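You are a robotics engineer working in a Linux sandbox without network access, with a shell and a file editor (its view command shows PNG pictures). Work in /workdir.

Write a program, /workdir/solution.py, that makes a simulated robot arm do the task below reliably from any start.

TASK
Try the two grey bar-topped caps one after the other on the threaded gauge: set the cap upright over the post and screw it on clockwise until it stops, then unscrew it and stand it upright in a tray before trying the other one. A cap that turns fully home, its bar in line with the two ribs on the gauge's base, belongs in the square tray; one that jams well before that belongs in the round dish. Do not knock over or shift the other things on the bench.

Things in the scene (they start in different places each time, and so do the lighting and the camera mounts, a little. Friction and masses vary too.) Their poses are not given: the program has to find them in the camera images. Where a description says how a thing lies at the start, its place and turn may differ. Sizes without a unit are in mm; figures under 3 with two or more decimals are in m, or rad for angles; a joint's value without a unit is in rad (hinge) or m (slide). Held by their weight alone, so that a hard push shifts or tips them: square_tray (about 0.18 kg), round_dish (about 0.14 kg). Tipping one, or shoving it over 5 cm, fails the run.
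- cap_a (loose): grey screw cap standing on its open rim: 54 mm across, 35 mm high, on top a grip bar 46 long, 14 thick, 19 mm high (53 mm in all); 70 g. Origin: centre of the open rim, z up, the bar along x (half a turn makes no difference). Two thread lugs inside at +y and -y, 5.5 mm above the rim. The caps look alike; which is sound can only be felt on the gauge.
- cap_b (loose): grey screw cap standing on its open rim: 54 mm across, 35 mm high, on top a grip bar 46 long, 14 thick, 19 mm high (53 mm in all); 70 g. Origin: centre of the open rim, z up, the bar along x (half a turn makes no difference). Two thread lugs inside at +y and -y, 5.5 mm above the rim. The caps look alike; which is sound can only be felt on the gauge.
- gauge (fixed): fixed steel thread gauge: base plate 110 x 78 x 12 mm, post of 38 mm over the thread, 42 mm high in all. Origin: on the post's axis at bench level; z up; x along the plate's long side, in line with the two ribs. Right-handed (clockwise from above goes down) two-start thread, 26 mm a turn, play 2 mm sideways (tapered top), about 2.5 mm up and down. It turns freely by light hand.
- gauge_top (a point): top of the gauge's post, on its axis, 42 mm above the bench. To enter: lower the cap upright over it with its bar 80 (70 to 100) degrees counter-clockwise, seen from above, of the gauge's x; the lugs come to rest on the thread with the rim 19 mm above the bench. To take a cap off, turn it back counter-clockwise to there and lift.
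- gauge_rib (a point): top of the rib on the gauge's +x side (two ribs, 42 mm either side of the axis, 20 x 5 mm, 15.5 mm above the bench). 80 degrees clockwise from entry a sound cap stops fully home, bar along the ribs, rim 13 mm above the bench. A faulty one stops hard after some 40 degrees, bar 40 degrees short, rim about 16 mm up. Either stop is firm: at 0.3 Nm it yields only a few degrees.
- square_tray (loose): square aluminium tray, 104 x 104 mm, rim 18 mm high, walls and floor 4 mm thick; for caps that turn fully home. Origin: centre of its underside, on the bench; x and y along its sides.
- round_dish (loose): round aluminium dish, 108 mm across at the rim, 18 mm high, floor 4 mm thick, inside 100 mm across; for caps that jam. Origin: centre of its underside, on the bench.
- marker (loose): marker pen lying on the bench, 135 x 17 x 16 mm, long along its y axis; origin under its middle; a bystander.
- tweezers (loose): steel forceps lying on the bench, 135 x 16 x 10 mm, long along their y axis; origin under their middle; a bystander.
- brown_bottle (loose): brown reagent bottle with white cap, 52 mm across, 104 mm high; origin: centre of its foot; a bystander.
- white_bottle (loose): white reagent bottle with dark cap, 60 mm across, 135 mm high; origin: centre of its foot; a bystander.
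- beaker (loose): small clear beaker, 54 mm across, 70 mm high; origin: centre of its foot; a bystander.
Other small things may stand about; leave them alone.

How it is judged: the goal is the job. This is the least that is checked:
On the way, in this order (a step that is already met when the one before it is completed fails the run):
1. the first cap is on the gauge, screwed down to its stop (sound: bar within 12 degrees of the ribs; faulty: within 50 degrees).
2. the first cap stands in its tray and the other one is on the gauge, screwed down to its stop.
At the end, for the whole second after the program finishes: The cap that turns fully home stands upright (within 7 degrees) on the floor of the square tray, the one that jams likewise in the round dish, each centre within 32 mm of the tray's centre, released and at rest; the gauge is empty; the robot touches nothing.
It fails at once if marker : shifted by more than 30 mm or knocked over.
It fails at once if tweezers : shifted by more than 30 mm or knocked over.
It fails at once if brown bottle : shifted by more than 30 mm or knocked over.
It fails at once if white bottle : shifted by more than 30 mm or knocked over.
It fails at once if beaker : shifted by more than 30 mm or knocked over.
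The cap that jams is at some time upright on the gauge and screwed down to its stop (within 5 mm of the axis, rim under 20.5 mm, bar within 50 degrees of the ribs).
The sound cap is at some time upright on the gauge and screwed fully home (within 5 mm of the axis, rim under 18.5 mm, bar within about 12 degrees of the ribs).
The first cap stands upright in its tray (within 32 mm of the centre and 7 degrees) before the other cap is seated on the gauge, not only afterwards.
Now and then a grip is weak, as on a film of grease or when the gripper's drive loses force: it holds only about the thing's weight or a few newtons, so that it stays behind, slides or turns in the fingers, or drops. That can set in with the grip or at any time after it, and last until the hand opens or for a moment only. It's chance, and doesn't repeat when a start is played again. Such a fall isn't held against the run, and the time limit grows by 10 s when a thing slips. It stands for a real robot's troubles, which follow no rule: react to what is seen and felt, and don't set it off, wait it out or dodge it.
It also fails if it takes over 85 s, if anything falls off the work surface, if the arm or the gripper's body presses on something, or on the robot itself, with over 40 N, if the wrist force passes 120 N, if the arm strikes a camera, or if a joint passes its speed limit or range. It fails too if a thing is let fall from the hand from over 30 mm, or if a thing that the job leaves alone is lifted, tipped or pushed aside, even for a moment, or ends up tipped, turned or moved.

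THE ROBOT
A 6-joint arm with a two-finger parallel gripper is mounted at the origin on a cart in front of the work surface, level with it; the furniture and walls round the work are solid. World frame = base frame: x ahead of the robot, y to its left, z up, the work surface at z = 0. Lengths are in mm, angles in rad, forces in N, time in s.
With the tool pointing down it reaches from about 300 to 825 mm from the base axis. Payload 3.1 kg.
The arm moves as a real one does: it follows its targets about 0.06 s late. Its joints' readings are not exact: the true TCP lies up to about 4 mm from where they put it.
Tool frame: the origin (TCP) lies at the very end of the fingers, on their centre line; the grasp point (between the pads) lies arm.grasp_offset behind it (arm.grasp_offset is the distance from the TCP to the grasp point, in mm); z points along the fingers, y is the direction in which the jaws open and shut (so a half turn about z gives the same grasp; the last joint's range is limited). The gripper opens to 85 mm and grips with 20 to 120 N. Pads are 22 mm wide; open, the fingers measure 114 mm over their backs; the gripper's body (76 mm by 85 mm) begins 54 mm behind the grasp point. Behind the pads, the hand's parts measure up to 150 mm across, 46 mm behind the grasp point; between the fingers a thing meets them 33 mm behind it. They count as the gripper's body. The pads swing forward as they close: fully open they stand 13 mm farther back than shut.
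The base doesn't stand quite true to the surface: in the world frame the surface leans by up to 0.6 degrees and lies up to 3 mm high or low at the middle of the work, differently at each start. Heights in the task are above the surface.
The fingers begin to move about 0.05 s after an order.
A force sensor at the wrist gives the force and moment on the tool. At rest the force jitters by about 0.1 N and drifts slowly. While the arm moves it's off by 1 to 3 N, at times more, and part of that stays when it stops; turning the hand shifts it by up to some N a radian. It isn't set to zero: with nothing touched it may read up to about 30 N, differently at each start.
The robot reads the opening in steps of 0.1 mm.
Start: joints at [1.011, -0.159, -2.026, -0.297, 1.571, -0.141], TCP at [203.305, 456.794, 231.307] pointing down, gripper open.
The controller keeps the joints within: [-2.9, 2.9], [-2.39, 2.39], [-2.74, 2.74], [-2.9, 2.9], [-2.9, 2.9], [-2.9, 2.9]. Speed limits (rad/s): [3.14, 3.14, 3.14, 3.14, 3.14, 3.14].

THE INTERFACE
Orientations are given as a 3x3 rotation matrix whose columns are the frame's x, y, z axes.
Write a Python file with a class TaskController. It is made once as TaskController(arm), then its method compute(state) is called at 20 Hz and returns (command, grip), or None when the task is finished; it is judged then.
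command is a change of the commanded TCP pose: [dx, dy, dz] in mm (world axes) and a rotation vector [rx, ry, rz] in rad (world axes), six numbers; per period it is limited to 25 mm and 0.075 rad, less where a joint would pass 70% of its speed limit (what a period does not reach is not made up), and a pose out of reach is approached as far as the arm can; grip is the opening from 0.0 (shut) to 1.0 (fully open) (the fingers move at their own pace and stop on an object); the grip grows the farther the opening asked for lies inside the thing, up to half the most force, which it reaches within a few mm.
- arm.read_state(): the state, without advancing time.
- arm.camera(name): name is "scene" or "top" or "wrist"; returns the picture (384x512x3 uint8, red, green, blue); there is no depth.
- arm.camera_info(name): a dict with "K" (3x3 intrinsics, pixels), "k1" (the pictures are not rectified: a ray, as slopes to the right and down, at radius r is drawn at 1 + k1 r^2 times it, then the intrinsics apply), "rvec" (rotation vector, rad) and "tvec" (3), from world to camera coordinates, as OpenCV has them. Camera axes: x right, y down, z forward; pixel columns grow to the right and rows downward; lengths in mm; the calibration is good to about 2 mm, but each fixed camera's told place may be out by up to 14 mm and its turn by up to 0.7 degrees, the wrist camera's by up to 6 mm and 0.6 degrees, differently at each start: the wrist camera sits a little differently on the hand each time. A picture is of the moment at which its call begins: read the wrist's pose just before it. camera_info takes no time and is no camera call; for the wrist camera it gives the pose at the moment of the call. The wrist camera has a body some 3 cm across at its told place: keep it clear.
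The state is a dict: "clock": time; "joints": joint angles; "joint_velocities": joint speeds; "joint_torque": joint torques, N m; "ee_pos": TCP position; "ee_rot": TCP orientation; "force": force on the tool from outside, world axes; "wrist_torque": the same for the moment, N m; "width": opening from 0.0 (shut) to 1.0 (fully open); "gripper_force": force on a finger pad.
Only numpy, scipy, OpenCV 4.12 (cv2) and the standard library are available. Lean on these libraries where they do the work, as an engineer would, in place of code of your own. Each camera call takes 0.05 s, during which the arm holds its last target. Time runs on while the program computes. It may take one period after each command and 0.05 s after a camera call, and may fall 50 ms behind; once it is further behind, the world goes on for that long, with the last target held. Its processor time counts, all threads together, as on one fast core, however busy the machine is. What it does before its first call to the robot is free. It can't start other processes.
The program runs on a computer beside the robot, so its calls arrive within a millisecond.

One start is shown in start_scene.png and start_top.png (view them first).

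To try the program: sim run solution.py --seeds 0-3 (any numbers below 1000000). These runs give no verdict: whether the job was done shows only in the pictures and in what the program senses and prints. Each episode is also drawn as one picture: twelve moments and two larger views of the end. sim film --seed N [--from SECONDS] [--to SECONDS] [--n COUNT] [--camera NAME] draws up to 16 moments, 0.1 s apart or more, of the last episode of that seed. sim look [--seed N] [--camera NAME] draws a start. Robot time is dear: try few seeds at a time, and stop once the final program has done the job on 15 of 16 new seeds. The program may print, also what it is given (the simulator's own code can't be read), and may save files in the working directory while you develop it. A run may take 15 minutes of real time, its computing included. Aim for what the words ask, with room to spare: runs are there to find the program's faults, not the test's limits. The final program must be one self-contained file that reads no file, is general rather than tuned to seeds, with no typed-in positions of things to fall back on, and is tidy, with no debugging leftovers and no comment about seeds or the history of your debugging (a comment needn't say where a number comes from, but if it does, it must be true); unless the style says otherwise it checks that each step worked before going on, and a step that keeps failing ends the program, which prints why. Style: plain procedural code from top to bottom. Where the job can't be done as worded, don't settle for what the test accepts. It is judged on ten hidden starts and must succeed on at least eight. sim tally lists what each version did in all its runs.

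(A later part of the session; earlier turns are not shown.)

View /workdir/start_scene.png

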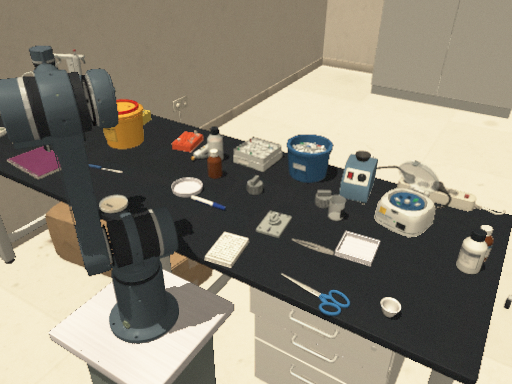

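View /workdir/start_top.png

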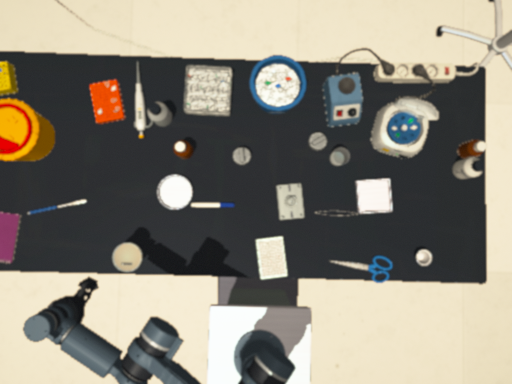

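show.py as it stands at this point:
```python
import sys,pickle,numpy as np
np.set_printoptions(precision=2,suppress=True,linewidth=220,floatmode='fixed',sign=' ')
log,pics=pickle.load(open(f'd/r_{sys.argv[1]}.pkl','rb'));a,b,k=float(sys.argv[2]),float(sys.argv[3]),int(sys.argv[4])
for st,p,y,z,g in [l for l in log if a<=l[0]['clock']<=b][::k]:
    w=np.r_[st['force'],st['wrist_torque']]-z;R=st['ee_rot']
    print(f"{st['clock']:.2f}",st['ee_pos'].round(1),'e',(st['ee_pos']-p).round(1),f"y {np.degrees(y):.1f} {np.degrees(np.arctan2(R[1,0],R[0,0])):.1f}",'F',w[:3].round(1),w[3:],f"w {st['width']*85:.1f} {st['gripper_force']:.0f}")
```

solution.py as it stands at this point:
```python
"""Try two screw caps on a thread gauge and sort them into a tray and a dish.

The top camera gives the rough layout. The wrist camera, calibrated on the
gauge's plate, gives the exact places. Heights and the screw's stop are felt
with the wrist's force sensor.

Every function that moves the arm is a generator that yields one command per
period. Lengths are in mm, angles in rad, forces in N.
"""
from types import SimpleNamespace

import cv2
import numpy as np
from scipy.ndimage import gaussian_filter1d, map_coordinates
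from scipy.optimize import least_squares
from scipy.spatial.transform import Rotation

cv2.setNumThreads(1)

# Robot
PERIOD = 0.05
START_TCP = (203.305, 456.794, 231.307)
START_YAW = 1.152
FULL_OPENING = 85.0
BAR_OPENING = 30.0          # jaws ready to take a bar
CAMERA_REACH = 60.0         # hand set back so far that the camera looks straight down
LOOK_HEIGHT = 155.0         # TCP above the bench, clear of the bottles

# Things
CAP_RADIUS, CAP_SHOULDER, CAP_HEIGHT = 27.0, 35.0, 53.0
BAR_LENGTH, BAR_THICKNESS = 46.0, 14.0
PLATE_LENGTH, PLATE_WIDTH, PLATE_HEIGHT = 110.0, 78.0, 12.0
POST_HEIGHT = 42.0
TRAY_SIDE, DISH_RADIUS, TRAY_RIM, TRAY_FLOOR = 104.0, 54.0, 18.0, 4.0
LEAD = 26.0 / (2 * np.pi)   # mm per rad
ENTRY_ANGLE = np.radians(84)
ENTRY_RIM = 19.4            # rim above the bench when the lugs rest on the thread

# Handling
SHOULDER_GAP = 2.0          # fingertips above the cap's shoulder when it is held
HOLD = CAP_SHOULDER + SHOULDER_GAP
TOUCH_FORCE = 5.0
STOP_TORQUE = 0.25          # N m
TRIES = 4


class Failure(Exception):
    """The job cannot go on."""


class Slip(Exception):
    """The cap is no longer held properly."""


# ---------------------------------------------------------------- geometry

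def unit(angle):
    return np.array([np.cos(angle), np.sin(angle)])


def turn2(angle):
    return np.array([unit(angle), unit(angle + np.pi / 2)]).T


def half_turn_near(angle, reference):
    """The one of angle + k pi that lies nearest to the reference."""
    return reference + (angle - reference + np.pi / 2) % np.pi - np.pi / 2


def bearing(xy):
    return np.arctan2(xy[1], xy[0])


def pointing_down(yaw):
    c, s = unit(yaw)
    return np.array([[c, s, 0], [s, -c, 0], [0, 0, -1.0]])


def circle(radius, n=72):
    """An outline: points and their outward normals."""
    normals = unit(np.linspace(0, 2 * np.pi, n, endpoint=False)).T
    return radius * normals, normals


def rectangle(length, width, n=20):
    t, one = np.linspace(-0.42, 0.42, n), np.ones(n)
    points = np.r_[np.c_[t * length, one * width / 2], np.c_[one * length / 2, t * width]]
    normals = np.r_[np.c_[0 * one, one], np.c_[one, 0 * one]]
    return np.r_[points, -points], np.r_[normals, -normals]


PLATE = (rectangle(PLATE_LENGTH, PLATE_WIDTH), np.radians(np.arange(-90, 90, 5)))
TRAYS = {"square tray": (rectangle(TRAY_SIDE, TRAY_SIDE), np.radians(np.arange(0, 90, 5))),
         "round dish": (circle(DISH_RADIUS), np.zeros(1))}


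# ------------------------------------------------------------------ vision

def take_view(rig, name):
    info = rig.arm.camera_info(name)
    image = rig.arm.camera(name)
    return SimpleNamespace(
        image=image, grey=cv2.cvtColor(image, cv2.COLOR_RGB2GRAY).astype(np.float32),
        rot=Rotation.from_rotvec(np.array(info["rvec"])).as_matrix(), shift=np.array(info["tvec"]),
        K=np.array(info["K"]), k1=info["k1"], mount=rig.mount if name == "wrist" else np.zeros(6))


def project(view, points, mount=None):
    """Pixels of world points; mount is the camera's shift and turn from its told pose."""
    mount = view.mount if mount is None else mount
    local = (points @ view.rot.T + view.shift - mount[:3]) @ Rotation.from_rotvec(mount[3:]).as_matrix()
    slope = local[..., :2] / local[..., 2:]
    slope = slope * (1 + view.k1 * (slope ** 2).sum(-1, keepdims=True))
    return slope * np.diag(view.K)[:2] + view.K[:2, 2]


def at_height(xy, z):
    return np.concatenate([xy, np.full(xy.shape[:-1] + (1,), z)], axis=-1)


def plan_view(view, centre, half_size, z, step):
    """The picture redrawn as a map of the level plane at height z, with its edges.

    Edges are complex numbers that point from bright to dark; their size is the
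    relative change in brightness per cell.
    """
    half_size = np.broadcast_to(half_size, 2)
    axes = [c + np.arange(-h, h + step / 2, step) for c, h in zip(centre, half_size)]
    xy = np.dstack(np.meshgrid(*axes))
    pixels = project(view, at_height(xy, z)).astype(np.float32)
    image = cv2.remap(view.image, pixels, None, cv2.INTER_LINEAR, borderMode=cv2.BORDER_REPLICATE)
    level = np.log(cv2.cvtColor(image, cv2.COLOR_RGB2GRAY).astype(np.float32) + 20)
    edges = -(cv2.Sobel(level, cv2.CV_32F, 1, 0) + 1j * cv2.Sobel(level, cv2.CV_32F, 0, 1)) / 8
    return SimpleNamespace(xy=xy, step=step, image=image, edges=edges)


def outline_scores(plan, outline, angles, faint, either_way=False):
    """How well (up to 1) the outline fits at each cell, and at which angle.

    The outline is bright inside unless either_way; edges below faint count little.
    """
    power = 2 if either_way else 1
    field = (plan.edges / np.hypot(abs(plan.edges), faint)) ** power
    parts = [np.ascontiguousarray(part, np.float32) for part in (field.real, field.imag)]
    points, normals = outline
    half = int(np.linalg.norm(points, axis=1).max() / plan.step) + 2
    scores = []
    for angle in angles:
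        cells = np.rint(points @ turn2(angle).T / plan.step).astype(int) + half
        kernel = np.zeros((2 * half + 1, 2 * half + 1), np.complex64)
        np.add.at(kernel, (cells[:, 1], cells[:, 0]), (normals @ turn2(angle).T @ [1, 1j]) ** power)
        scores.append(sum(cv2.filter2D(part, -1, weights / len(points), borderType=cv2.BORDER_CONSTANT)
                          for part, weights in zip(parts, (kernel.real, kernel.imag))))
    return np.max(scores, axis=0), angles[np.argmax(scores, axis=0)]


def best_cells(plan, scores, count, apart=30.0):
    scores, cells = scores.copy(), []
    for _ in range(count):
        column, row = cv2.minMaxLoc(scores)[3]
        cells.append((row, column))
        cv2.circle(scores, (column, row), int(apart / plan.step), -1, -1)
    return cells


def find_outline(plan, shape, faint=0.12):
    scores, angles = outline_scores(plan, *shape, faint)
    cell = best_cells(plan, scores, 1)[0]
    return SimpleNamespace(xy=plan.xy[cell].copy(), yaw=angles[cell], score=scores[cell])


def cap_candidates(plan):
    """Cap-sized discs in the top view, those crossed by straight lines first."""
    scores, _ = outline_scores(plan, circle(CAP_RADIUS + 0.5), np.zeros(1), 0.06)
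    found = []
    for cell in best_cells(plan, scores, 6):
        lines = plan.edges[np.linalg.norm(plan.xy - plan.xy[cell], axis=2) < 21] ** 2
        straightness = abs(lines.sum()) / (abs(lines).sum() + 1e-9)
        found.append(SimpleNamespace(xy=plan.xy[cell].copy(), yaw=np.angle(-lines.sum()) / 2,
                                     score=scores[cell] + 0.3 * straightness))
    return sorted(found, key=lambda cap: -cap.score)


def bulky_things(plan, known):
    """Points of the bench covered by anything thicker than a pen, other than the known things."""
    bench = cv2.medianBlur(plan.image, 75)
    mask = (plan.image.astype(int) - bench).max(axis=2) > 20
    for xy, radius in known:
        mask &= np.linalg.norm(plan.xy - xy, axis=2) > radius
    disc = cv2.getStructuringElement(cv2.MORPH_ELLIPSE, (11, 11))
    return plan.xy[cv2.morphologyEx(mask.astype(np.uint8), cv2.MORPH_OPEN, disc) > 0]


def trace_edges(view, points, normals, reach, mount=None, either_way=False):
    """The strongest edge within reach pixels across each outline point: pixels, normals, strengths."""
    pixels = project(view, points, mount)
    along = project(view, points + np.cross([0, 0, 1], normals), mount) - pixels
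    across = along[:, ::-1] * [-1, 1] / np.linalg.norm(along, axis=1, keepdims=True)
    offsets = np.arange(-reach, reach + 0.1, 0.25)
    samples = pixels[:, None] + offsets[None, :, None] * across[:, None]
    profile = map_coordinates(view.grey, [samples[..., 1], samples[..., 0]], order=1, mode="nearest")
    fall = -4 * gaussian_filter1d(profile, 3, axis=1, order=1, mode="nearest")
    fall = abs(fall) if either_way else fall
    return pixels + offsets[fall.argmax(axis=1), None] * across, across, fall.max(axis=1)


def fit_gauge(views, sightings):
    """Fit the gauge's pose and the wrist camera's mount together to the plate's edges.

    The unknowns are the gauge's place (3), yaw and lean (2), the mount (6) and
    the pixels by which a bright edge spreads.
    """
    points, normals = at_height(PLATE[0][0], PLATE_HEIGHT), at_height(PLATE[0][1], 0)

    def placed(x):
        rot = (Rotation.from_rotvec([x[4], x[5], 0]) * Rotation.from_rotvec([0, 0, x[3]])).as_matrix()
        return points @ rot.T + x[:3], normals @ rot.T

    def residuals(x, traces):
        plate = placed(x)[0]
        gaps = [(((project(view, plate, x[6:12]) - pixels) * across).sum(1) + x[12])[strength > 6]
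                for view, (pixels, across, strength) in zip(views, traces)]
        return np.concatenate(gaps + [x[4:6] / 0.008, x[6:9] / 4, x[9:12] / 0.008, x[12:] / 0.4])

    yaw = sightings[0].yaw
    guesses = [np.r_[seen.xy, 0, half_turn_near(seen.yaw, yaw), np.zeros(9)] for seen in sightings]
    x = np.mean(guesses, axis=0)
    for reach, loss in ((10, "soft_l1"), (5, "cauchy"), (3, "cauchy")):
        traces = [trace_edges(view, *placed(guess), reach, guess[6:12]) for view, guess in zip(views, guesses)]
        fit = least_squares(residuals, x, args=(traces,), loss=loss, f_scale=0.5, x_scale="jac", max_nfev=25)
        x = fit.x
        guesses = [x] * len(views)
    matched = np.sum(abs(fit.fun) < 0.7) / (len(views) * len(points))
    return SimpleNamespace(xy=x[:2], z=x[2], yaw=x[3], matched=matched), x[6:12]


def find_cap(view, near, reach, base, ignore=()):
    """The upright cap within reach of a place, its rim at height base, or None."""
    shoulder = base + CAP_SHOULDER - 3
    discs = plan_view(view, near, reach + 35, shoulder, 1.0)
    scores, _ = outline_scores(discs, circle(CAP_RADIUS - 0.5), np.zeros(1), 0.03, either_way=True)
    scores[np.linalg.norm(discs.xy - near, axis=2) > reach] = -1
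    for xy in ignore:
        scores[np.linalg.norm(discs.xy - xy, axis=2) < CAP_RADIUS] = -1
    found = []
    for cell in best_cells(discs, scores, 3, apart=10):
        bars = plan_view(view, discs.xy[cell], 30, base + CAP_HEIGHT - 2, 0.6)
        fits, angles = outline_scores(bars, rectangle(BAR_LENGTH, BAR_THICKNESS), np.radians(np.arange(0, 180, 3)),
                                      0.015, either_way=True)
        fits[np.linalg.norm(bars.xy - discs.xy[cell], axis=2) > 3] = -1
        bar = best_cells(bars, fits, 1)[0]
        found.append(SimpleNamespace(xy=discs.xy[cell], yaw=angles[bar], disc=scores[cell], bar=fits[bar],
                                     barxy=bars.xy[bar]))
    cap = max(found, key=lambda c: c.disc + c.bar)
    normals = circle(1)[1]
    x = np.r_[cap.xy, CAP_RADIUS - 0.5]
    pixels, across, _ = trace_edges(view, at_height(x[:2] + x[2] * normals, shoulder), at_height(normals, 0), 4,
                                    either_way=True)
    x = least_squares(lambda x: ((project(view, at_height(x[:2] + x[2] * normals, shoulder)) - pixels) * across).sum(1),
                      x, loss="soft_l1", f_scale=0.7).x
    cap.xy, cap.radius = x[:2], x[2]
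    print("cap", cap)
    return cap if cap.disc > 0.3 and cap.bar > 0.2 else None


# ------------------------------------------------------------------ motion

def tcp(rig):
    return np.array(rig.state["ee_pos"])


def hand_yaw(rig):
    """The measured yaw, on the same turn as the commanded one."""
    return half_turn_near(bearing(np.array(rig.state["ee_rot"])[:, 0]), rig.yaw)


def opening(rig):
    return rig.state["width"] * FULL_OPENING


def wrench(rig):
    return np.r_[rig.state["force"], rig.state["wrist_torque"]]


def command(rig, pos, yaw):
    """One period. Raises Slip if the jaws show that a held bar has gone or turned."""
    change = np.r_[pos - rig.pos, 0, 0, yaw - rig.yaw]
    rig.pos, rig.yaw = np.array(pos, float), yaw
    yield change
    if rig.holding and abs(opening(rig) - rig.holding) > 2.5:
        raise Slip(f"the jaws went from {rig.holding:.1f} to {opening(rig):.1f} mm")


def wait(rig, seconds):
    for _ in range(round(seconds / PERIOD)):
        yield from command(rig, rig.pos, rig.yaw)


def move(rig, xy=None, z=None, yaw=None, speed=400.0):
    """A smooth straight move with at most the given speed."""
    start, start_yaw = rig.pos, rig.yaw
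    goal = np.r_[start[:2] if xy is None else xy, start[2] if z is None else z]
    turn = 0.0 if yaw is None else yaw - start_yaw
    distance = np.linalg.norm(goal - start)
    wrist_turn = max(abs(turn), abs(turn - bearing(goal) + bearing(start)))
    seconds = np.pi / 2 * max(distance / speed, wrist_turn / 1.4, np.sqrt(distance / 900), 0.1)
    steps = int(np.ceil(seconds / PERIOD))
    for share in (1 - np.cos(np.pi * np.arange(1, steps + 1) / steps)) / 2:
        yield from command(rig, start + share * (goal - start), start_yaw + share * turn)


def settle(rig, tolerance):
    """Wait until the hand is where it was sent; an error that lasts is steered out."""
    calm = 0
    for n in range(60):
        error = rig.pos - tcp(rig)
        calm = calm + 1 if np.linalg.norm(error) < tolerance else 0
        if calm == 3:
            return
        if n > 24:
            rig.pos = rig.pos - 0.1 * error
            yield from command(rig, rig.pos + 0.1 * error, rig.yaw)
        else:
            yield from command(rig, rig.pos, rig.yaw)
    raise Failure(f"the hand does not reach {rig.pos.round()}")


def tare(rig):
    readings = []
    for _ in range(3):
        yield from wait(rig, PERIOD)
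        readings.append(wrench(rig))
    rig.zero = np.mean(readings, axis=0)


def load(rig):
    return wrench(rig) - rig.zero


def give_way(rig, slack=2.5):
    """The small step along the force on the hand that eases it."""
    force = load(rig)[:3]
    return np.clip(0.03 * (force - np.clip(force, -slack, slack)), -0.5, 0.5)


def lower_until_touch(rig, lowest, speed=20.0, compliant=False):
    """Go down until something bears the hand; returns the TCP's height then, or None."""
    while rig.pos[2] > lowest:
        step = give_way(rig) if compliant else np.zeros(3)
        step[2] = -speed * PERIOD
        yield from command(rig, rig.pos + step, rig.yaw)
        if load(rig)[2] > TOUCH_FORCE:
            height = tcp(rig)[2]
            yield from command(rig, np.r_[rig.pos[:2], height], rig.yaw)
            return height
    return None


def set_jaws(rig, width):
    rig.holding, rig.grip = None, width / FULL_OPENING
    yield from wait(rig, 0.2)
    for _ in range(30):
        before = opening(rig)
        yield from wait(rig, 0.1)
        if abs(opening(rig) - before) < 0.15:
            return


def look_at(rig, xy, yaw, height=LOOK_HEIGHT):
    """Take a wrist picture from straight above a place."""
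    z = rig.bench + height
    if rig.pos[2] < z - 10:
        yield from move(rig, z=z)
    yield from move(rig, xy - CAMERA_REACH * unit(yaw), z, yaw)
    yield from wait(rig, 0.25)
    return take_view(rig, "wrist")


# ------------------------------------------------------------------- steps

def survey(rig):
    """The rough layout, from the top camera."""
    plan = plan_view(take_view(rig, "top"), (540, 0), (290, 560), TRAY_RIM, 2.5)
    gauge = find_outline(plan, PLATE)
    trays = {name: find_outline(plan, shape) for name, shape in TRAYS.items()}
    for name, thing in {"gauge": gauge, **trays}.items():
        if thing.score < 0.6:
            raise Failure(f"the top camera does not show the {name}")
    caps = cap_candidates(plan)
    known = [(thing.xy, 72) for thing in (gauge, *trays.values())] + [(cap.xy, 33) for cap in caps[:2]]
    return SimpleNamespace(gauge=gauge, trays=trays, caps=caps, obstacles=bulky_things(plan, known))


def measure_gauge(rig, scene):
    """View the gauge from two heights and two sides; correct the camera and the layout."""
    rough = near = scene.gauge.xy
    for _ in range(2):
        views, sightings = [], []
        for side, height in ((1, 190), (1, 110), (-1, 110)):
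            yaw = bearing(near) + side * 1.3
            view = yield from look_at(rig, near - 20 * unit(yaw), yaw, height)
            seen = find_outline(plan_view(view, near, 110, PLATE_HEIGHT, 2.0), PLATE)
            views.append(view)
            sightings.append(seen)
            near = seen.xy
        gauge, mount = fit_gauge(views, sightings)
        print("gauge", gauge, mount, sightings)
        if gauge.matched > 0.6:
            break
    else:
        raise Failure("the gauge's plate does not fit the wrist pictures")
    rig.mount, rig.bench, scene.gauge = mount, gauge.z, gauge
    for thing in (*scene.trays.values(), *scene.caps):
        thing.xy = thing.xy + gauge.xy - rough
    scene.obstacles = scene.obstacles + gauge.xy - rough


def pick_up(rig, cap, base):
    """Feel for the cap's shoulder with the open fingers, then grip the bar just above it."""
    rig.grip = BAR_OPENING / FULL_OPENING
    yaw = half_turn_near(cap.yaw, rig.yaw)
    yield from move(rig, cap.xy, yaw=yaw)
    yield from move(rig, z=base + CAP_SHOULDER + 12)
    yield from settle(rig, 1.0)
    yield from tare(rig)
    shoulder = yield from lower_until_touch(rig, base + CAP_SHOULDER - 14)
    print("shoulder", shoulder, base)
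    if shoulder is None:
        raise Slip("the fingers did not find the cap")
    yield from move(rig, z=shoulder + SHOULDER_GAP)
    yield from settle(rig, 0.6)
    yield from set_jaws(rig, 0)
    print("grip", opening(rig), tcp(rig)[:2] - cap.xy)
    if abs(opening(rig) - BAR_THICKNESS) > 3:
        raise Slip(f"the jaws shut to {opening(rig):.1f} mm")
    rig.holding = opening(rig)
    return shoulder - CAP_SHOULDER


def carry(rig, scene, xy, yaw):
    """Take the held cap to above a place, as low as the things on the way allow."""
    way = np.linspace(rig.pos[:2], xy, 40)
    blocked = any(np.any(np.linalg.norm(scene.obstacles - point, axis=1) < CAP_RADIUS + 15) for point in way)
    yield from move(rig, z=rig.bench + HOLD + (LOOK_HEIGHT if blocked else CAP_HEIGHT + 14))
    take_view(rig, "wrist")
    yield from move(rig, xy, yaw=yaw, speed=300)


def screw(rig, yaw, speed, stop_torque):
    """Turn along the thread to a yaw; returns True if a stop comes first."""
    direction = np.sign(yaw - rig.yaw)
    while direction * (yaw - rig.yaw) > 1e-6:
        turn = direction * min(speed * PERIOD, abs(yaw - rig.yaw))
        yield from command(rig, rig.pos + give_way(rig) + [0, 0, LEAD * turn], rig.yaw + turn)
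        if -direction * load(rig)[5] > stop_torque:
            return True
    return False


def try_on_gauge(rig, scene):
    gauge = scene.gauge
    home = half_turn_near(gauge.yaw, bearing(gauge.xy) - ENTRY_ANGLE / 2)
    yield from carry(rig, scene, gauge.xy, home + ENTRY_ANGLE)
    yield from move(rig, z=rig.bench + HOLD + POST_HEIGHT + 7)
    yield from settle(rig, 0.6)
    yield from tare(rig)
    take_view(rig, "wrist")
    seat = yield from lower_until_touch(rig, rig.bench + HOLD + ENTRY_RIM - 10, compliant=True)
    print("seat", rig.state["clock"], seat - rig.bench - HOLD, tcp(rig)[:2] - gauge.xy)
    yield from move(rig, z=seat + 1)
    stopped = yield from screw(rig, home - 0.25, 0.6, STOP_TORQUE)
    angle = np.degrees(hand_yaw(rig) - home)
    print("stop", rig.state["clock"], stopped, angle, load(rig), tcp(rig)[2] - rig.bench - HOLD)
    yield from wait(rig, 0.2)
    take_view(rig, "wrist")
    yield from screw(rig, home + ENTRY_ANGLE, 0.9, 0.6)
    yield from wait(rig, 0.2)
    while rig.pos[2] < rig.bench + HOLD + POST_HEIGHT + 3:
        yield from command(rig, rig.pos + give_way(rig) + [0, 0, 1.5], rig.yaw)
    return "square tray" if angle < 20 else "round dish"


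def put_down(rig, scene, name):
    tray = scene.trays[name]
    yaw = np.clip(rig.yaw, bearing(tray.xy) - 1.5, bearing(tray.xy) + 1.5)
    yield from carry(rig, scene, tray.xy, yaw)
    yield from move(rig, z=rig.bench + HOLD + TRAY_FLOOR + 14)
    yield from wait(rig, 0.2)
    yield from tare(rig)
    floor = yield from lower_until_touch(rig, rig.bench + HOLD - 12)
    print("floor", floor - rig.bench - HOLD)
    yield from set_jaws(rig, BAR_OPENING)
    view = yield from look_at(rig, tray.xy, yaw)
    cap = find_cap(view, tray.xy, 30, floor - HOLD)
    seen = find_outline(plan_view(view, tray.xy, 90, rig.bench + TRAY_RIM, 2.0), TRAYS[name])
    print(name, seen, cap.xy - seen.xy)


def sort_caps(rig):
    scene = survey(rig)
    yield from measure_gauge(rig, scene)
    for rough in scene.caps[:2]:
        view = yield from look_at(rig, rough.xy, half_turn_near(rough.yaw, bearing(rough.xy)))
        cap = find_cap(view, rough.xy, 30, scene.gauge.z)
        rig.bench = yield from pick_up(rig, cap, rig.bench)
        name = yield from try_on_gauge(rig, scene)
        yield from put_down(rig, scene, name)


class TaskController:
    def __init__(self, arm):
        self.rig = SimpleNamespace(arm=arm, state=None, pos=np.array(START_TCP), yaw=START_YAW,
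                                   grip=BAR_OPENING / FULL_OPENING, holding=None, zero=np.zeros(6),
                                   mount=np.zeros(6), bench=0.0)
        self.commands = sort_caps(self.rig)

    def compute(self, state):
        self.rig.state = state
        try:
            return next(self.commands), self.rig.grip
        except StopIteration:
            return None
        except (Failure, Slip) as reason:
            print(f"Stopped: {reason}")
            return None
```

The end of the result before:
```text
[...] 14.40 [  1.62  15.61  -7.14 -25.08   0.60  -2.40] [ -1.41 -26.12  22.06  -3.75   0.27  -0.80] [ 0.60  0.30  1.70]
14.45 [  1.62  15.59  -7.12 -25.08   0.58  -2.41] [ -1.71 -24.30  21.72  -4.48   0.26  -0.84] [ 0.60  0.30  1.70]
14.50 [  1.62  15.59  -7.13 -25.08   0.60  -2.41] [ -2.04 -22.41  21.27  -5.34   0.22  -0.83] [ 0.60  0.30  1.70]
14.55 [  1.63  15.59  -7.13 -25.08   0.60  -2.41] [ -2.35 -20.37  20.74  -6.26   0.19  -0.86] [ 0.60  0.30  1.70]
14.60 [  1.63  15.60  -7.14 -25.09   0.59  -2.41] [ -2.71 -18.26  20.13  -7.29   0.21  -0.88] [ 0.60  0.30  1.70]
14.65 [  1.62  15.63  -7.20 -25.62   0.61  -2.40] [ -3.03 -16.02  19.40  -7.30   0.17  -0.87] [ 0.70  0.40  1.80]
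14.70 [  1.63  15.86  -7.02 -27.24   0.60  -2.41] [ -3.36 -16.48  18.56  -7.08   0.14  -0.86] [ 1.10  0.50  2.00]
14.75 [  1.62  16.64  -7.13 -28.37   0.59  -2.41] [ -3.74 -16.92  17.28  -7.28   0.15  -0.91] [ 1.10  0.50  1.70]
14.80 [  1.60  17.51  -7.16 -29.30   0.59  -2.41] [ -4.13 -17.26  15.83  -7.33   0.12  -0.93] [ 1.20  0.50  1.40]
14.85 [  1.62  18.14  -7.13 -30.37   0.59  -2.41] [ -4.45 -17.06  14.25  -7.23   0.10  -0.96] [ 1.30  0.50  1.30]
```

```bash
cd /workdir; python3 - <<'E'
import re
s=open('solution.py').read()
a=s.index('def settle');b=s.index('def tare')
s=s[:a]+'''def settle(rig, tolerance):
    """Give the hand time to creep to where it was sent, seen from above."""
    for _ in range(30):
        yield from wait(rig, PERIOD)
        error = tcp(rig) - rig.pos
        if np.linalg.norm(error[:2]) < tolerance and abs(error[2]) < 2 and np.abs(rig.state["joint_velocities"]).max() < 0.02:
            return
    if np.linalg.norm(error) > 4:
        raise Failure(f"the hand does not reach {rig.pos.round()}")


'''+s[b:]
s=s.replace('distance / 900','distance / 500')
s=s.replace('''    yield from move(rig, z=shoulder + SHOULDER_GAP)
    yield from settle(rig, 0.6)
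''','''    yield from command(rig, rig.pos + [0, 0, LOST_MOTION], rig.yaw)
''')
s=s.replace('''    print("grip", opening(rig), tcp(rig)[:2] - cap.xy)''','''    rig.off_centre = (cap.xy - tcp(rig)[:2]) @ unit(yaw)
    print("grip", opening(rig), tcp(rig)[:2] - cap.xy, tcp(rig)[2]-shoulder, load(rig))''')
s=s.replace('SHOULDER_GAP = 2.0 ','LOST_MOTION = 3.0\nSHOULDER_GAP = 1.0 ')
s=s.replace("yield from move(rig, xy, yaw=yaw, speed=300)","yield from move(rig, xy - rig.off_centre * unit(yaw), yaw=yaw, speed=300)")
s=s.replace("    yield from move(rig, z=seat + 1)\n","")
s=s.replace("    yield from screw(rig, home + ENTRY_ANGLE, 0.9","    yield from command(rig, rig.pos + [0, 0, LOST_MOTION], rig.yaw)\n    yield from screw(rig, home + ENTRY_ANGLE, 0.9")
open('solution.py','w').write(s)
E
cat solution.py wrap.py > dev.py; sim run dev.py --seeds 0
```

```text
seed 0: ran (50.11 s, 1.86 s of it while the program computed)
  peaks (forces smoothed over 0.04 s; joint_speed as a share of its limit): {'wrist_N': 11.3, 'joint_speed': 0.44}
  printed:
    TAG 2756
    gauge namespace(xy=array([507.33,  66.22]), z=np.float64(0.9975924836467551), yaw=np.float64(-0.2943586324345671), matched=np.float64(0.8583333333333333)) [-4.48 -2.28 -0.31  0.    0.01  0.  ] [namespace(xy=array([508.5,  64. ]), yaw=np.float64(-0.2617993877991494), score=np.float32(0.97187626)), namespace(xy=array([508.5,  64. ]), yaw=np.float64(-0.2617993877991494), score=np.float32(0.72484434)), namespace(xy=array([504.5,  68. ]), yaw=np.float64(-0.2617993877991494), score=np.float32(0.77111775))]
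    cap namespace(xy=array([563.64, 230.99]), yaw=np.float64(2.1467549799530254), disc=np.float32(0.7622092), bar=np.float32(0.63522285), barxy=array([563.33, 231.92]), radius=np.float64(27.22269962172565))
    shoulder 37.61857485773504 0.9975924836467551
    grip 12.485245901639344 [ 0.02 -0.01] 1.014966202388841 [ 0.31 -0.04  5.74  0.02 -0.11  0.  ]
    seat 18.15 18.05308569376296 [ 1.33 -0.17]
    stop 20.75 True -3.2514426015859677 [-2.06 -1.43  3.52 -0.1   0.54  0.52] 12.148379828012963
    floor 5.15569909896238
    cap namespace(xy=array([443.84, 392.29]), yaw=np.float64(1.2566370614359172), disc=np.float32(0.7539409), bar=np.float32(0.78675807), barxy=array([443.63, 390.82]), radius=np.float64(27.099270817192956))
    square tray namespace(xy=array([440.83, 389.22]), yaw=np.float64(0.17453292519943295), score=np.float32(0.7489845)) [3.01 3.06]
    cap namespace(xy=array([556.24, -61.94]), yaw=np.float64(0.8377580409572782), disc=np.float32(0.8150282), bar=np.float32(0.80325925), barxy=array([557.13, -60.58]), radius=np.float64(26.854717488265734))
    shoulder 36.21760327723274 2.618574857735041
    grip 12.485245901639344 [-0.55  1.07] 0.973883718366487 [ 0.41 -0.12  0.26  0.01 -0.13 -0.02]
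    seat 39.1667 19.39152621799621 [1.69 0.37]
    stop 40.6167 True 36.6180353846237 [-1.8  -0.34  3.32 -0.07  0.57  0.39] 16.540570381141123
    floor 3.2437460918043044
    cap namespace(xy=array([ 493.75, -200.09]), yaw=np.float64(1.0995574287564276), disc=np.float32(0.7810613), bar=np.float32(0.7829089), barxy=array([ 492.63, -200.38]), radius=np.float64(27.347222510529345))
    round dish namespace(xy=array([ 499.83, -201.78]), yaw=np.float64(0.0), score=np.float32(0.97328603)) [-6.08  1.69]
seed 0 drawn, picture: /workdir/pics/film_8_0.png
1 run
```

```bash
cd /workdir; python3 show.py 2756 11.5 25 3; cat > pics.py <<'E'
import sys,pickle,numpy as np,cv2
log,pics=pickle.load(open(f'd/r_{sys.argv[1]}.pkl','rb'))
a=int(sys.argv[2]) if len(sys.argv)>2 else 0
I=[cv2.putText(p[3][...,::-1].copy(),f"{k} {p[1]['clock']:.1f}",(5,20),0,.7,(0,255,255),2) for k,p in enumerate(pics)][a:a+16]
I+=[I[0]*0]*(-len(I)%4)
cv2.imwrite('m.png',np.vstack([np.hstack(I[r:r+4]) for r in range(0,len(I),4)]))
E
python3 pics.py 2756
```

View /workdir/m.png

```text
11.50 [ 564.00  231.60   47.10] e [ 0.40  0.60  3.10] y -57.0 -57.0 F [ 0.20 -0.10 -0.90] [-0.01  0.01  0.01] w 29.9 0
11.65 [ 563.70  231.50   43.50] e [ 0.00  0.50  2.50] y -57.0 -57.0 F [ 0.40  0.00  0.70] [-0.01 -0.01 -0.00] w 29.9 0
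11.80 [ 563.50  231.50   40.20] e [-0.10  0.50  2.20] y -57.0 -57.0 F [ 0.10  0.10  0.30] [-0.00 -0.01  0.01] w 29.9 0
11.95 [ 564.00  231.60   37.70] e [ 0.30  0.60  2.70] y -57.0 -57.0 F [ 1.30 -0.30  1.00] [-0.01 -0.03  0.01] w 29.9 0
12.10 [ 564.70  231.80   37.70] e [ 1.00  0.80 -2.90] y -57.0 -57.0 F [ 2.00  0.60  4.50] [ 0.09 -0.30  0.00] w 30.1 3
12.25 [ 563.50  231.30   38.40] e [-0.20  0.30 -2.20] y -57.0 -56.9 F [-0.50 -0.10  5.30] [-0.06  0.10  0.00] w 16.8 4
12.40 [ 563.70  231.00   38.60] e [ 0.00 -0.00 -3.10] y -57.0 -56.9 F [ 0.30 -0.00  5.70] [ 0.02 -0.11  0.00] w 12.5 63
12.55 [ 560.90  230.30   40.00] e [ -2.70  -0.70 -16.90] y -57.0 -56.9 F [-0.00  1.10 -1.80] [ 0.02 -0.00 -0.00] w 12.5 61
12.70 [ 559.30  229.90   58.60] e [ -4.30  -1.10 -22.90] y -57.0 -56.9 F [-0.50 -1.60 -1.20] [ 0.00  0.00  0.01] w 12.5 61
12.85 [ 560.40  230.20   84.50] e [ -3.30  -0.80 -16.80] y -57.0 -56.9 F [-0.70  0.10  0.00] [-0.00 -0.02  0.01] w 12.5 61
13.00 [ 561.30  230.50  100.80] e [-2.30 -0.30 -4.80] y -56.9 -56.9 F [ 0.30 -0.80  0.30] [ 0.00 -0.01  0.00] w 12.5 61
13.20 [ 561.70  230.50  103.10] e [-1.20  1.70 -2.50] y -55.4 -56.4 F [-0.20  0.40 -0.60] [ 0.01  0.01  0.00] w 12.5 61
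13.35 [ 563.50  228.30  106.60] e [ 2.10  3.80  1.00] y -52.1 -54.3 F [ 1.00  0.20 -0.40] [ 0.01 -0.01  0.00] w 12.5 61
13.50 [ 562.30  223.20  107.60] e [ 3.20  5.20  2.00] y -47.1 -50.5 F [-0.20  0.90 -1.00] [ 0.00 -0.02 -0.00] w 12.5 61
13.65 [ 559.70  215.80  107.40] e [ 3.40  6.50  1.70] y -40.7 -45.0 F [-0.40  0.30 -1.00] [-0.00 -0.02  0.01] w 12.5 61
13.80 [ 556.50  206.50  107.40] e [ 3.90  7.60  1.80] y -32.8 -38.1 F [-0.40 -1.10  0.60] [ 0.00 -0.03 -0.01] w 12.5 61
13.95 [ 552.90  195.60  107.50] e [ 4.20  8.50  1.90] y -23.9 -29.8 F [-1.20  0.30  0.10] [ 0.01 -0.03 -0.01] w 12.5 61
14.10 [ 548.70  183.20  107.60] e [ 4.50  9.20  2.00] y -14.1 -20.6 F [ 0.00  1.80  1.20] [-0.01 -0.05 -0.02] w 12.5 61
14.25 [ 544.20  169.90  107.70] e [ 4.70  9.60  2.10] y -3.8 -10.6 F [ 1.10  0.60 -1.20] [ 0.00 -0.06 -0.02] w 12.5 61
14.40 [ 539.50  156.00  107.80] e [ 4.80  9.70  2.20] y 6.8 -0.1 F [ 1.20 -0.40 -1.00] [-0.02 -0.06 -0.04] w 12.5 61
14.55 [ 534.80  141.80  107.80] e [ 4.90  9.60  2.20] y 17.4 10.5 F [ 1.40  1.60 -1.00] [-0.01 -0.06 -0.05] w 12.5 61
14.70 [ 530.10  127.90  107.90] e [ 4.80  9.20  2.30] y 27.6 20.9 F [ 0.40  1.90 -1.70] [-0.01 -0.09 -0.04] w 12.5 61
14.85 [ 525.60  114.60  108.00] e [ 4.60  8.50  2.40] y 37.1 30.9 F [-0.80  2.10 -1.60] [ 0.01 -0.10 -0.05] w 12.5 61
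15.00 [ 521.40  102.30  108.10] e [ 4.30  7.60  2.40] y 45.7 40.2 F [-0.60  1.20 -1.20] [ 0.01 -0.10 -0.05] w 12.5 61
15.15 [ 517.70   91.30  108.10] e [ 4.00  6.40  2.50] y 53.1 48.4 F [-1.20  3.10 -0.70] [ 0.03 -0.10 -0.05] w 12.5 61
15.30 [ 514.50   82.00  108.20] e [ 3.60  5.20  2.50] y 59.1 55.3 F [-1.00  2.00 -1.10] [ 0.02 -0.11 -0.06] w 12.5 61
15.45 [ 512.10   74.70  108.20] e [ 3.10  3.70  2.60] y 63.5 60.8 F [ 0.20  2.70  0.10] [ 0.04 -0.10 -0.05] w 12.5 61
15.60 [ 510.30   69.60  108.20] e [ 2.60  2.20  2.60] y 66.2 64.6 F [ 0.30  1.50 -0.50] [ 0.05 -0.10 -0.04] w 12.5 61
15.75 [ 509.30   66.80  108.00] e [ 1.90  0.50  2.40] y 67.1 66.7 F [ 0.40  1.90 -0.50] [ 0.06 -0.11 -0.06] w 12.5 61
15.90 [ 508.80   66.30  107.10] e [  1.40   0.10  10.50] y 67.1 67.2 F [-0.80  2.10 -0.20] [ 0.03 -0.05 -0.06] w 12.5 61
16.05 [ 508.10   66.30   94.90] e [ 0.70  0.10  7.30] y 67.1 67.2 F [-0.20  1.20 -1.20] [ 0.06 -0.08 -0.05] w 12.5 61
16.20 [ 507.50   66.30   88.70] e [ 0.20  0.10  1.10] y 67.1 67.2 F [-0.40  1.90 -1.00] [ 0.05 -0.11 -0.05] w 12.5 61
16.35 [ 507.60   66.50   88.40] e [ 0.20  0.20  0.80] y 67.1 67.2 F [-0.50  2.00 -0.40] [ 0.05 -0.10 -0.06] w 12.5 61
16.55 [ 507.90   66.40   87.40] e [ 0.60  0.20  2.80] y 67.1 67.2 F [ 0.20  0.40  0.40] [ 0.02 -0.03 -0.00] w 12.5 61
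16.70 [ 507.40   66.10   83.60] e [ 0.10 -0.20  2.00] y 67.1 67.1 F [-0.20  0.50 -0.10] [ 0.00 -0.01  0.00] w 12.5 61
16.85 [ 507.40   66.10   80.60] e [ 0.00 -0.20  1.90] y 67.1 67.1 F [ 0.40  0.00  0.20] [ 0.00 -0.01 -0.01] w 12.5 61
17.00 [ 507.40   66.10   77.60] e [ 0.00 -0.20  1.90] y 67.1 67.1 F [ 0.20 -0.10 -0.00] [ 0.00 -0.01 -0.01] w 12.5 61
17.15 [ 507.40   66.10   74.60] e [ 0.00 -0.20  1.90] y 67.1 67.1 F [-0.00  0.60  0.50] [ 0.00 -0.01 -0.01] w 12.5 61
17.30 [ 507.40   66.10   71.60] e [ 0.00 -0.20  1.90] y 67.1 67.1 F [-0.30  0.30 -0.10] [-0.00 -0.02 -0.01] w 12.5 61
17.45 [ 507.40   66.10   68.60] e [ 0.00 -0.20  1.90] y 67.1 67.1 F [-0.00 -0.10 -0.50] [-0.02 -0.01  0.00] w 12.5 61
17.60 [ 507.40   66.10   65.60] e [ 0.00 -0.20  1.90] y 67.1 67.1 F [ 0.10  0.40 -0.90] [ 0.01 -0.00 -0.01] w 12.5 61
17.75 [ 507.40   66.10   62.60] e [ 0.00 -0.20  2.00] y 67.1 67.1 F [-0.10  0.20 -0.20] [ 0.00 -0.01 -0.00] w 12.5 61
17.90 [ 507.40   66.10   59.60] e [ 0.00 -0.20  2.00] y 67.1 67.1 F [ 0.30  0.70 -0.30] [ 0.01 -0.02  0.00] w 12.5 61
18.05 [ 507.60   66.00   56.90] e [ 0.30 -0.30  2.30] y 67.1 67.1 F [-0.90 -0.00  3.50] [-0.04  0.17 -0.02] w 12.5 62
18.20 [ 508.60   66.10   56.50] e [ 1.30 -0.20 -0.00] y 63.7 66.8 F [ 0.70 -0.80  4.70] [-0.06 -0.15  0.00] w 12.5 62
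18.35 [ 508.50   66.00   56.30] e [ 1.10 -0.30  0.00] y 58.5 62.1 F [ 1.20 -0.10  3.90] [-0.05 -0.12  0.01] w 12.5 62
18.50 [ 508.20   65.90   56.10] e [ 0.90 -0.40  0.10] y 53.4 56.9 F [ 0.20 -0.20  0.80] [-0.03 -0.05  0.00] w 12.5 62
18.65 [ 508.20   65.90   56.00] e [ 0.80 -0.30  0.40] y 48.2 51.8 F [ 0.10  0.50 -0.80] [-0.02 -0.00  0.01] w 12.5 61
18.80 [ 507.80   65.90   55.60] e [ 0.40 -0.30  0.40] y 43.1 46.6 F [ 0.60  1.20  0.80] [-0.03 -0.02 -0.00] w 12.5 61
18.95 [ 507.50   65.90   55.10] e [ 0.10 -0.40  0.30] y 37.9 41.4 F [ 0.70  0.60 -0.10] [-0.04  0.00  0.01] w 12.5 61
19.10 [ 507.40   65.90   54.70] e [ 0.00 -0.30  0.30] y 32.8 36.3 F [ 0.60 -0.40  1.30] [-0.04 -0.01  0.01] w 12.5 61
19.25 [ 507.40   65.90   54.40] e [ 0.00 -0.30  0.30] y 27.6 31.1 F [-0.50 -0.20  1.40] [-0.04  0.00  0.01] w 12.5 62
19.40 [ 507.40   65.90   54.00] e [ 0.10 -0.30  0.30] y 22.4 26.0 F [ 0.90 -0.70 -0.40] [-0.04  0.00  0.00] w 12.5 61
19.55 [ 507.50   65.90   53.60] e [ 0.10 -0.40  0.30] y 17.3 20.8 F [ 1.30 -0.50  0.30] [-0.05 -0.01  0.00] w 12.5 61
19.70 [ 507.30   65.90   53.20] e [-0.00 -0.30  0.30] y 12.1 15.7 F [ 1.10 -0.80  1.10] [-0.05  0.02  0.02] w 12.5 62
19.85 [ 507.30   65.90   52.80] e [-0.00 -0.30  0.30] y 7.0 10.5 F [ 0.50 -1.10  0.70] [-0.06  0.02  0.03] w 12.5 62
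20.00 [ 507.30   65.90   52.40] e [-0.10 -0.30  0.20] y 1.8 5.3 F [ 1.50 -0.50  1.00] [-0.06  0.03  0.03] w 12.5 62
20.15 [ 507.30   65.90   52.10] e [-0.00 -0.30  0.20] y -3.3 0.2 F [ 1.30 -1.50  2.00] [-0.06  0.02  0.03] w 12.5 62
20.30 [ 507.30   65.90   51.70] e [-0.00 -0.30  0.30] y -8.5 -5.0 F [ 1.30 -0.50  1.60] [-0.07  0.04  0.04] w 12.5 62
20.45 [ 507.30   65.90   51.30] e [-0.10 -0.30  0.20] y -13.7 -10.1 F [ 0.80 -0.50  1.20] [-0.06  0.04  0.03] w 12.5 62
20.60 [ 507.30   65.90   50.90] e [-0.10 -0.30  0.20] y -18.8 -15.3 F [ 2.00 -1.20  1.20] [-0.06  0.05  0.04] w 12.5 62
20.75 [ 507.40   66.00   50.80] e [ 0.00 -0.20  0.30] y -22.2 -20.1 F [-2.10 -1.40  3.50] [-0.10  0.54  0.52] w 12.5 62
20.90 [ 507.40   66.00   50.70] e [ 0.10 -0.20  0.30] y -22.2 -21.9 F [-2.50 -1.40  5.50] [-0.08  0.80  0.73] w 12.5 63
21.10 [ 507.10   66.00   50.90] e [-0.50 -0.20 -2.90] y -17.1 -21.7 F [12.10 -1.10 -8.40] [-0.04 -2.09  0.52] w 12.5 60
21.25 [ 506.80   66.10   50.90] e [-0.90 -0.20 -3.50] y -9.4 -14.7 F [ 3.60 -1.30  4.20] [-0.11 -0.18 -0.00] w 12.5 61
21.40 [ 506.70   66.10   51.40] e [-1.00 -0.10 -3.60] y -1.6 -7.0 F [ 2.70  0.20  3.50] [-0.01 -0.31 -0.02] w 12.5 62
21.55 [ 506.50   66.40   51.90] e [-1.30  0.10 -3.80] y 6.1 0.8 F [ 0.40  0.20  4.50] [-0.01 -0.10 -0.01] w 12.5 62
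21.70 [ 506.00   66.90   52.20] e [-1.70  0.70 -4.30] y 13.8 8.5 F [-0.60 -0.60  4.90] [-0.02  0.29 -0.03] w 12.5 62
21.85 [ 505.70   66.80   52.80] e [-2.00  0.50 -4.60] y 21.6 15.8 F [ 0.50 -0.50  6.50] [-0.11  0.43 -0.03] w 12.5 62
22.00 [ 505.50   66.50   53.30] e [-2.20  0.30 -4.80] y 29.3 23.6 F [-0.10  0.20  4.50] [-0.09  0.16 -0.03] w 12.5 62
22.15 [ 505.40   66.20   53.90] e [-2.30 -0.00 -4.80] y 37.1 31.3 F [ 1.80 -0.20  2.40] [-0.08 -0.17 -0.04] w 12.5 62
22.30 [ 505.30   65.80   54.50] e [-2.40 -0.40 -4.90] y 44.8 39.0 F [ 2.70  0.70  2.60] [-0.07 -0.36 -0.03] w 12.5 61
22.45 [ 505.30   65.70   55.00] e [-2.40 -0.50 -4.90] y 52.5 46.8 F [ 3.30  0.60  2.50] [-0.08 -0.66 -0.05] w 12.5 61
22.60 [ 505.30   65.30   55.60] e [-2.50 -1.00 -4.90] y 60.3 54.5 F [ 3.20  0.30  3.10] [-0.04 -0.97 -0.05] w 12.5 61
22.75 [ 505.40   65.20   56.10] e [-2.50 -1.00 -4.90] y 67.1 62.2 F [ 3.20  0.40  3.10] [-0.02 -0.82 -0.05] w 12.5 61
22.90 [ 505.50   65.10   56.60] e [-2.40 -1.20 -4.50] y 67.1 66.5 F [ 4.90  0.70  0.50] [ 0.02 -1.08 -0.03] w 12.5 61
23.05 [ 505.50   65.30   57.50] e [-2.40 -0.90 -6.50] y 67.1 66.8 F [ 4.00 -0.20 -1.60] [-0.01 -1.00 -0.01] w 12.5 61
23.20 [ 506.30   65.50   63.30] e [-1.70 -0.70 -5.30] y 67.1 66.9 F [-0.90  0.50 -0.10] [ 0.00 -0.01  0.00] w 12.5 61
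23.35 [ 507.30   65.60   69.20] e [-0.60 -0.60 -3.80] y 67.1 67.0 F [ 0.40  0.70 -0.10] [ 0.02 -0.00 -0.01] w 12.5 61
23.50 [ 507.70   65.70   74.30] e [-0.30 -0.60 -3.30] y 67.1 67.0 F [-0.10  1.10 -0.50] [ 0.01 -0.02 -0.00] w 12.5 61
23.65 [ 507.90   65.70   79.00] e [-0.10 -0.50 -3.10] y 67.1 67.1 F [-0.30 -0.20 -0.60] [-0.02 -0.00 -0.00] w 12.5 61
23.80 [ 507.90   66.20   83.50] e [-0.10 -0.00 -2.50] y 67.1 67.1 F [ 0.80  0.70 -0.40] [ 0.02 -0.01  0.01] w 12.5 61
23.95 [ 507.30   66.30   88.30] e [-0.70  0.00 -9.30] y 67.1 67.1 F [ 1.20 -0.10 -1.40] [ 0.00  0.00  0.01] w 12.5 61
24.10 [ 508.40   66.30  102.30] e [ 0.40  0.00 -3.40] y 67.1 67.1 F [ 0.10  1.00  0.50] [ 0.01 -0.01  0.00] w 12.5 61
24.30 [ 508.10   66.70  106.30] e [ 1.30 -5.40  0.70] y 67.1 67.2 F [ 0.40 -0.10 -0.40] [-0.02  0.00 -0.01] w 12.5 61
24.45 [ 507.60   71.80  106.50] e [  4.10 -17.40   0.80] y 67.1 66.7 F [-0.40 -3.90  0.90] [-0.26 -0.07  0.00] w 12.5 61
24.60 [ 503.80   95.10  107.00] e [  5.50 -21.30   1.40] y 67.1 66.9 F [ 0.20 -1.60  1.40] [-0.15 -0.02 -0.00] w 12.5 61
24.75 [ 496.90  126.20  107.00] e [  5.60 -25.60   1.30] y 67.1 67.0 F [-0.90 -1.00 -0.80] [-0.03 -0.03 -0.01] w 12.5 61
24.90 [ 489.10  163.80  108.00] e [  5.70 -28.80   2.40] y 67.1 67.1 F [-0.30  0.90 -0.40] [-0.02 -0.01 -0.00] w 12.5 61
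```

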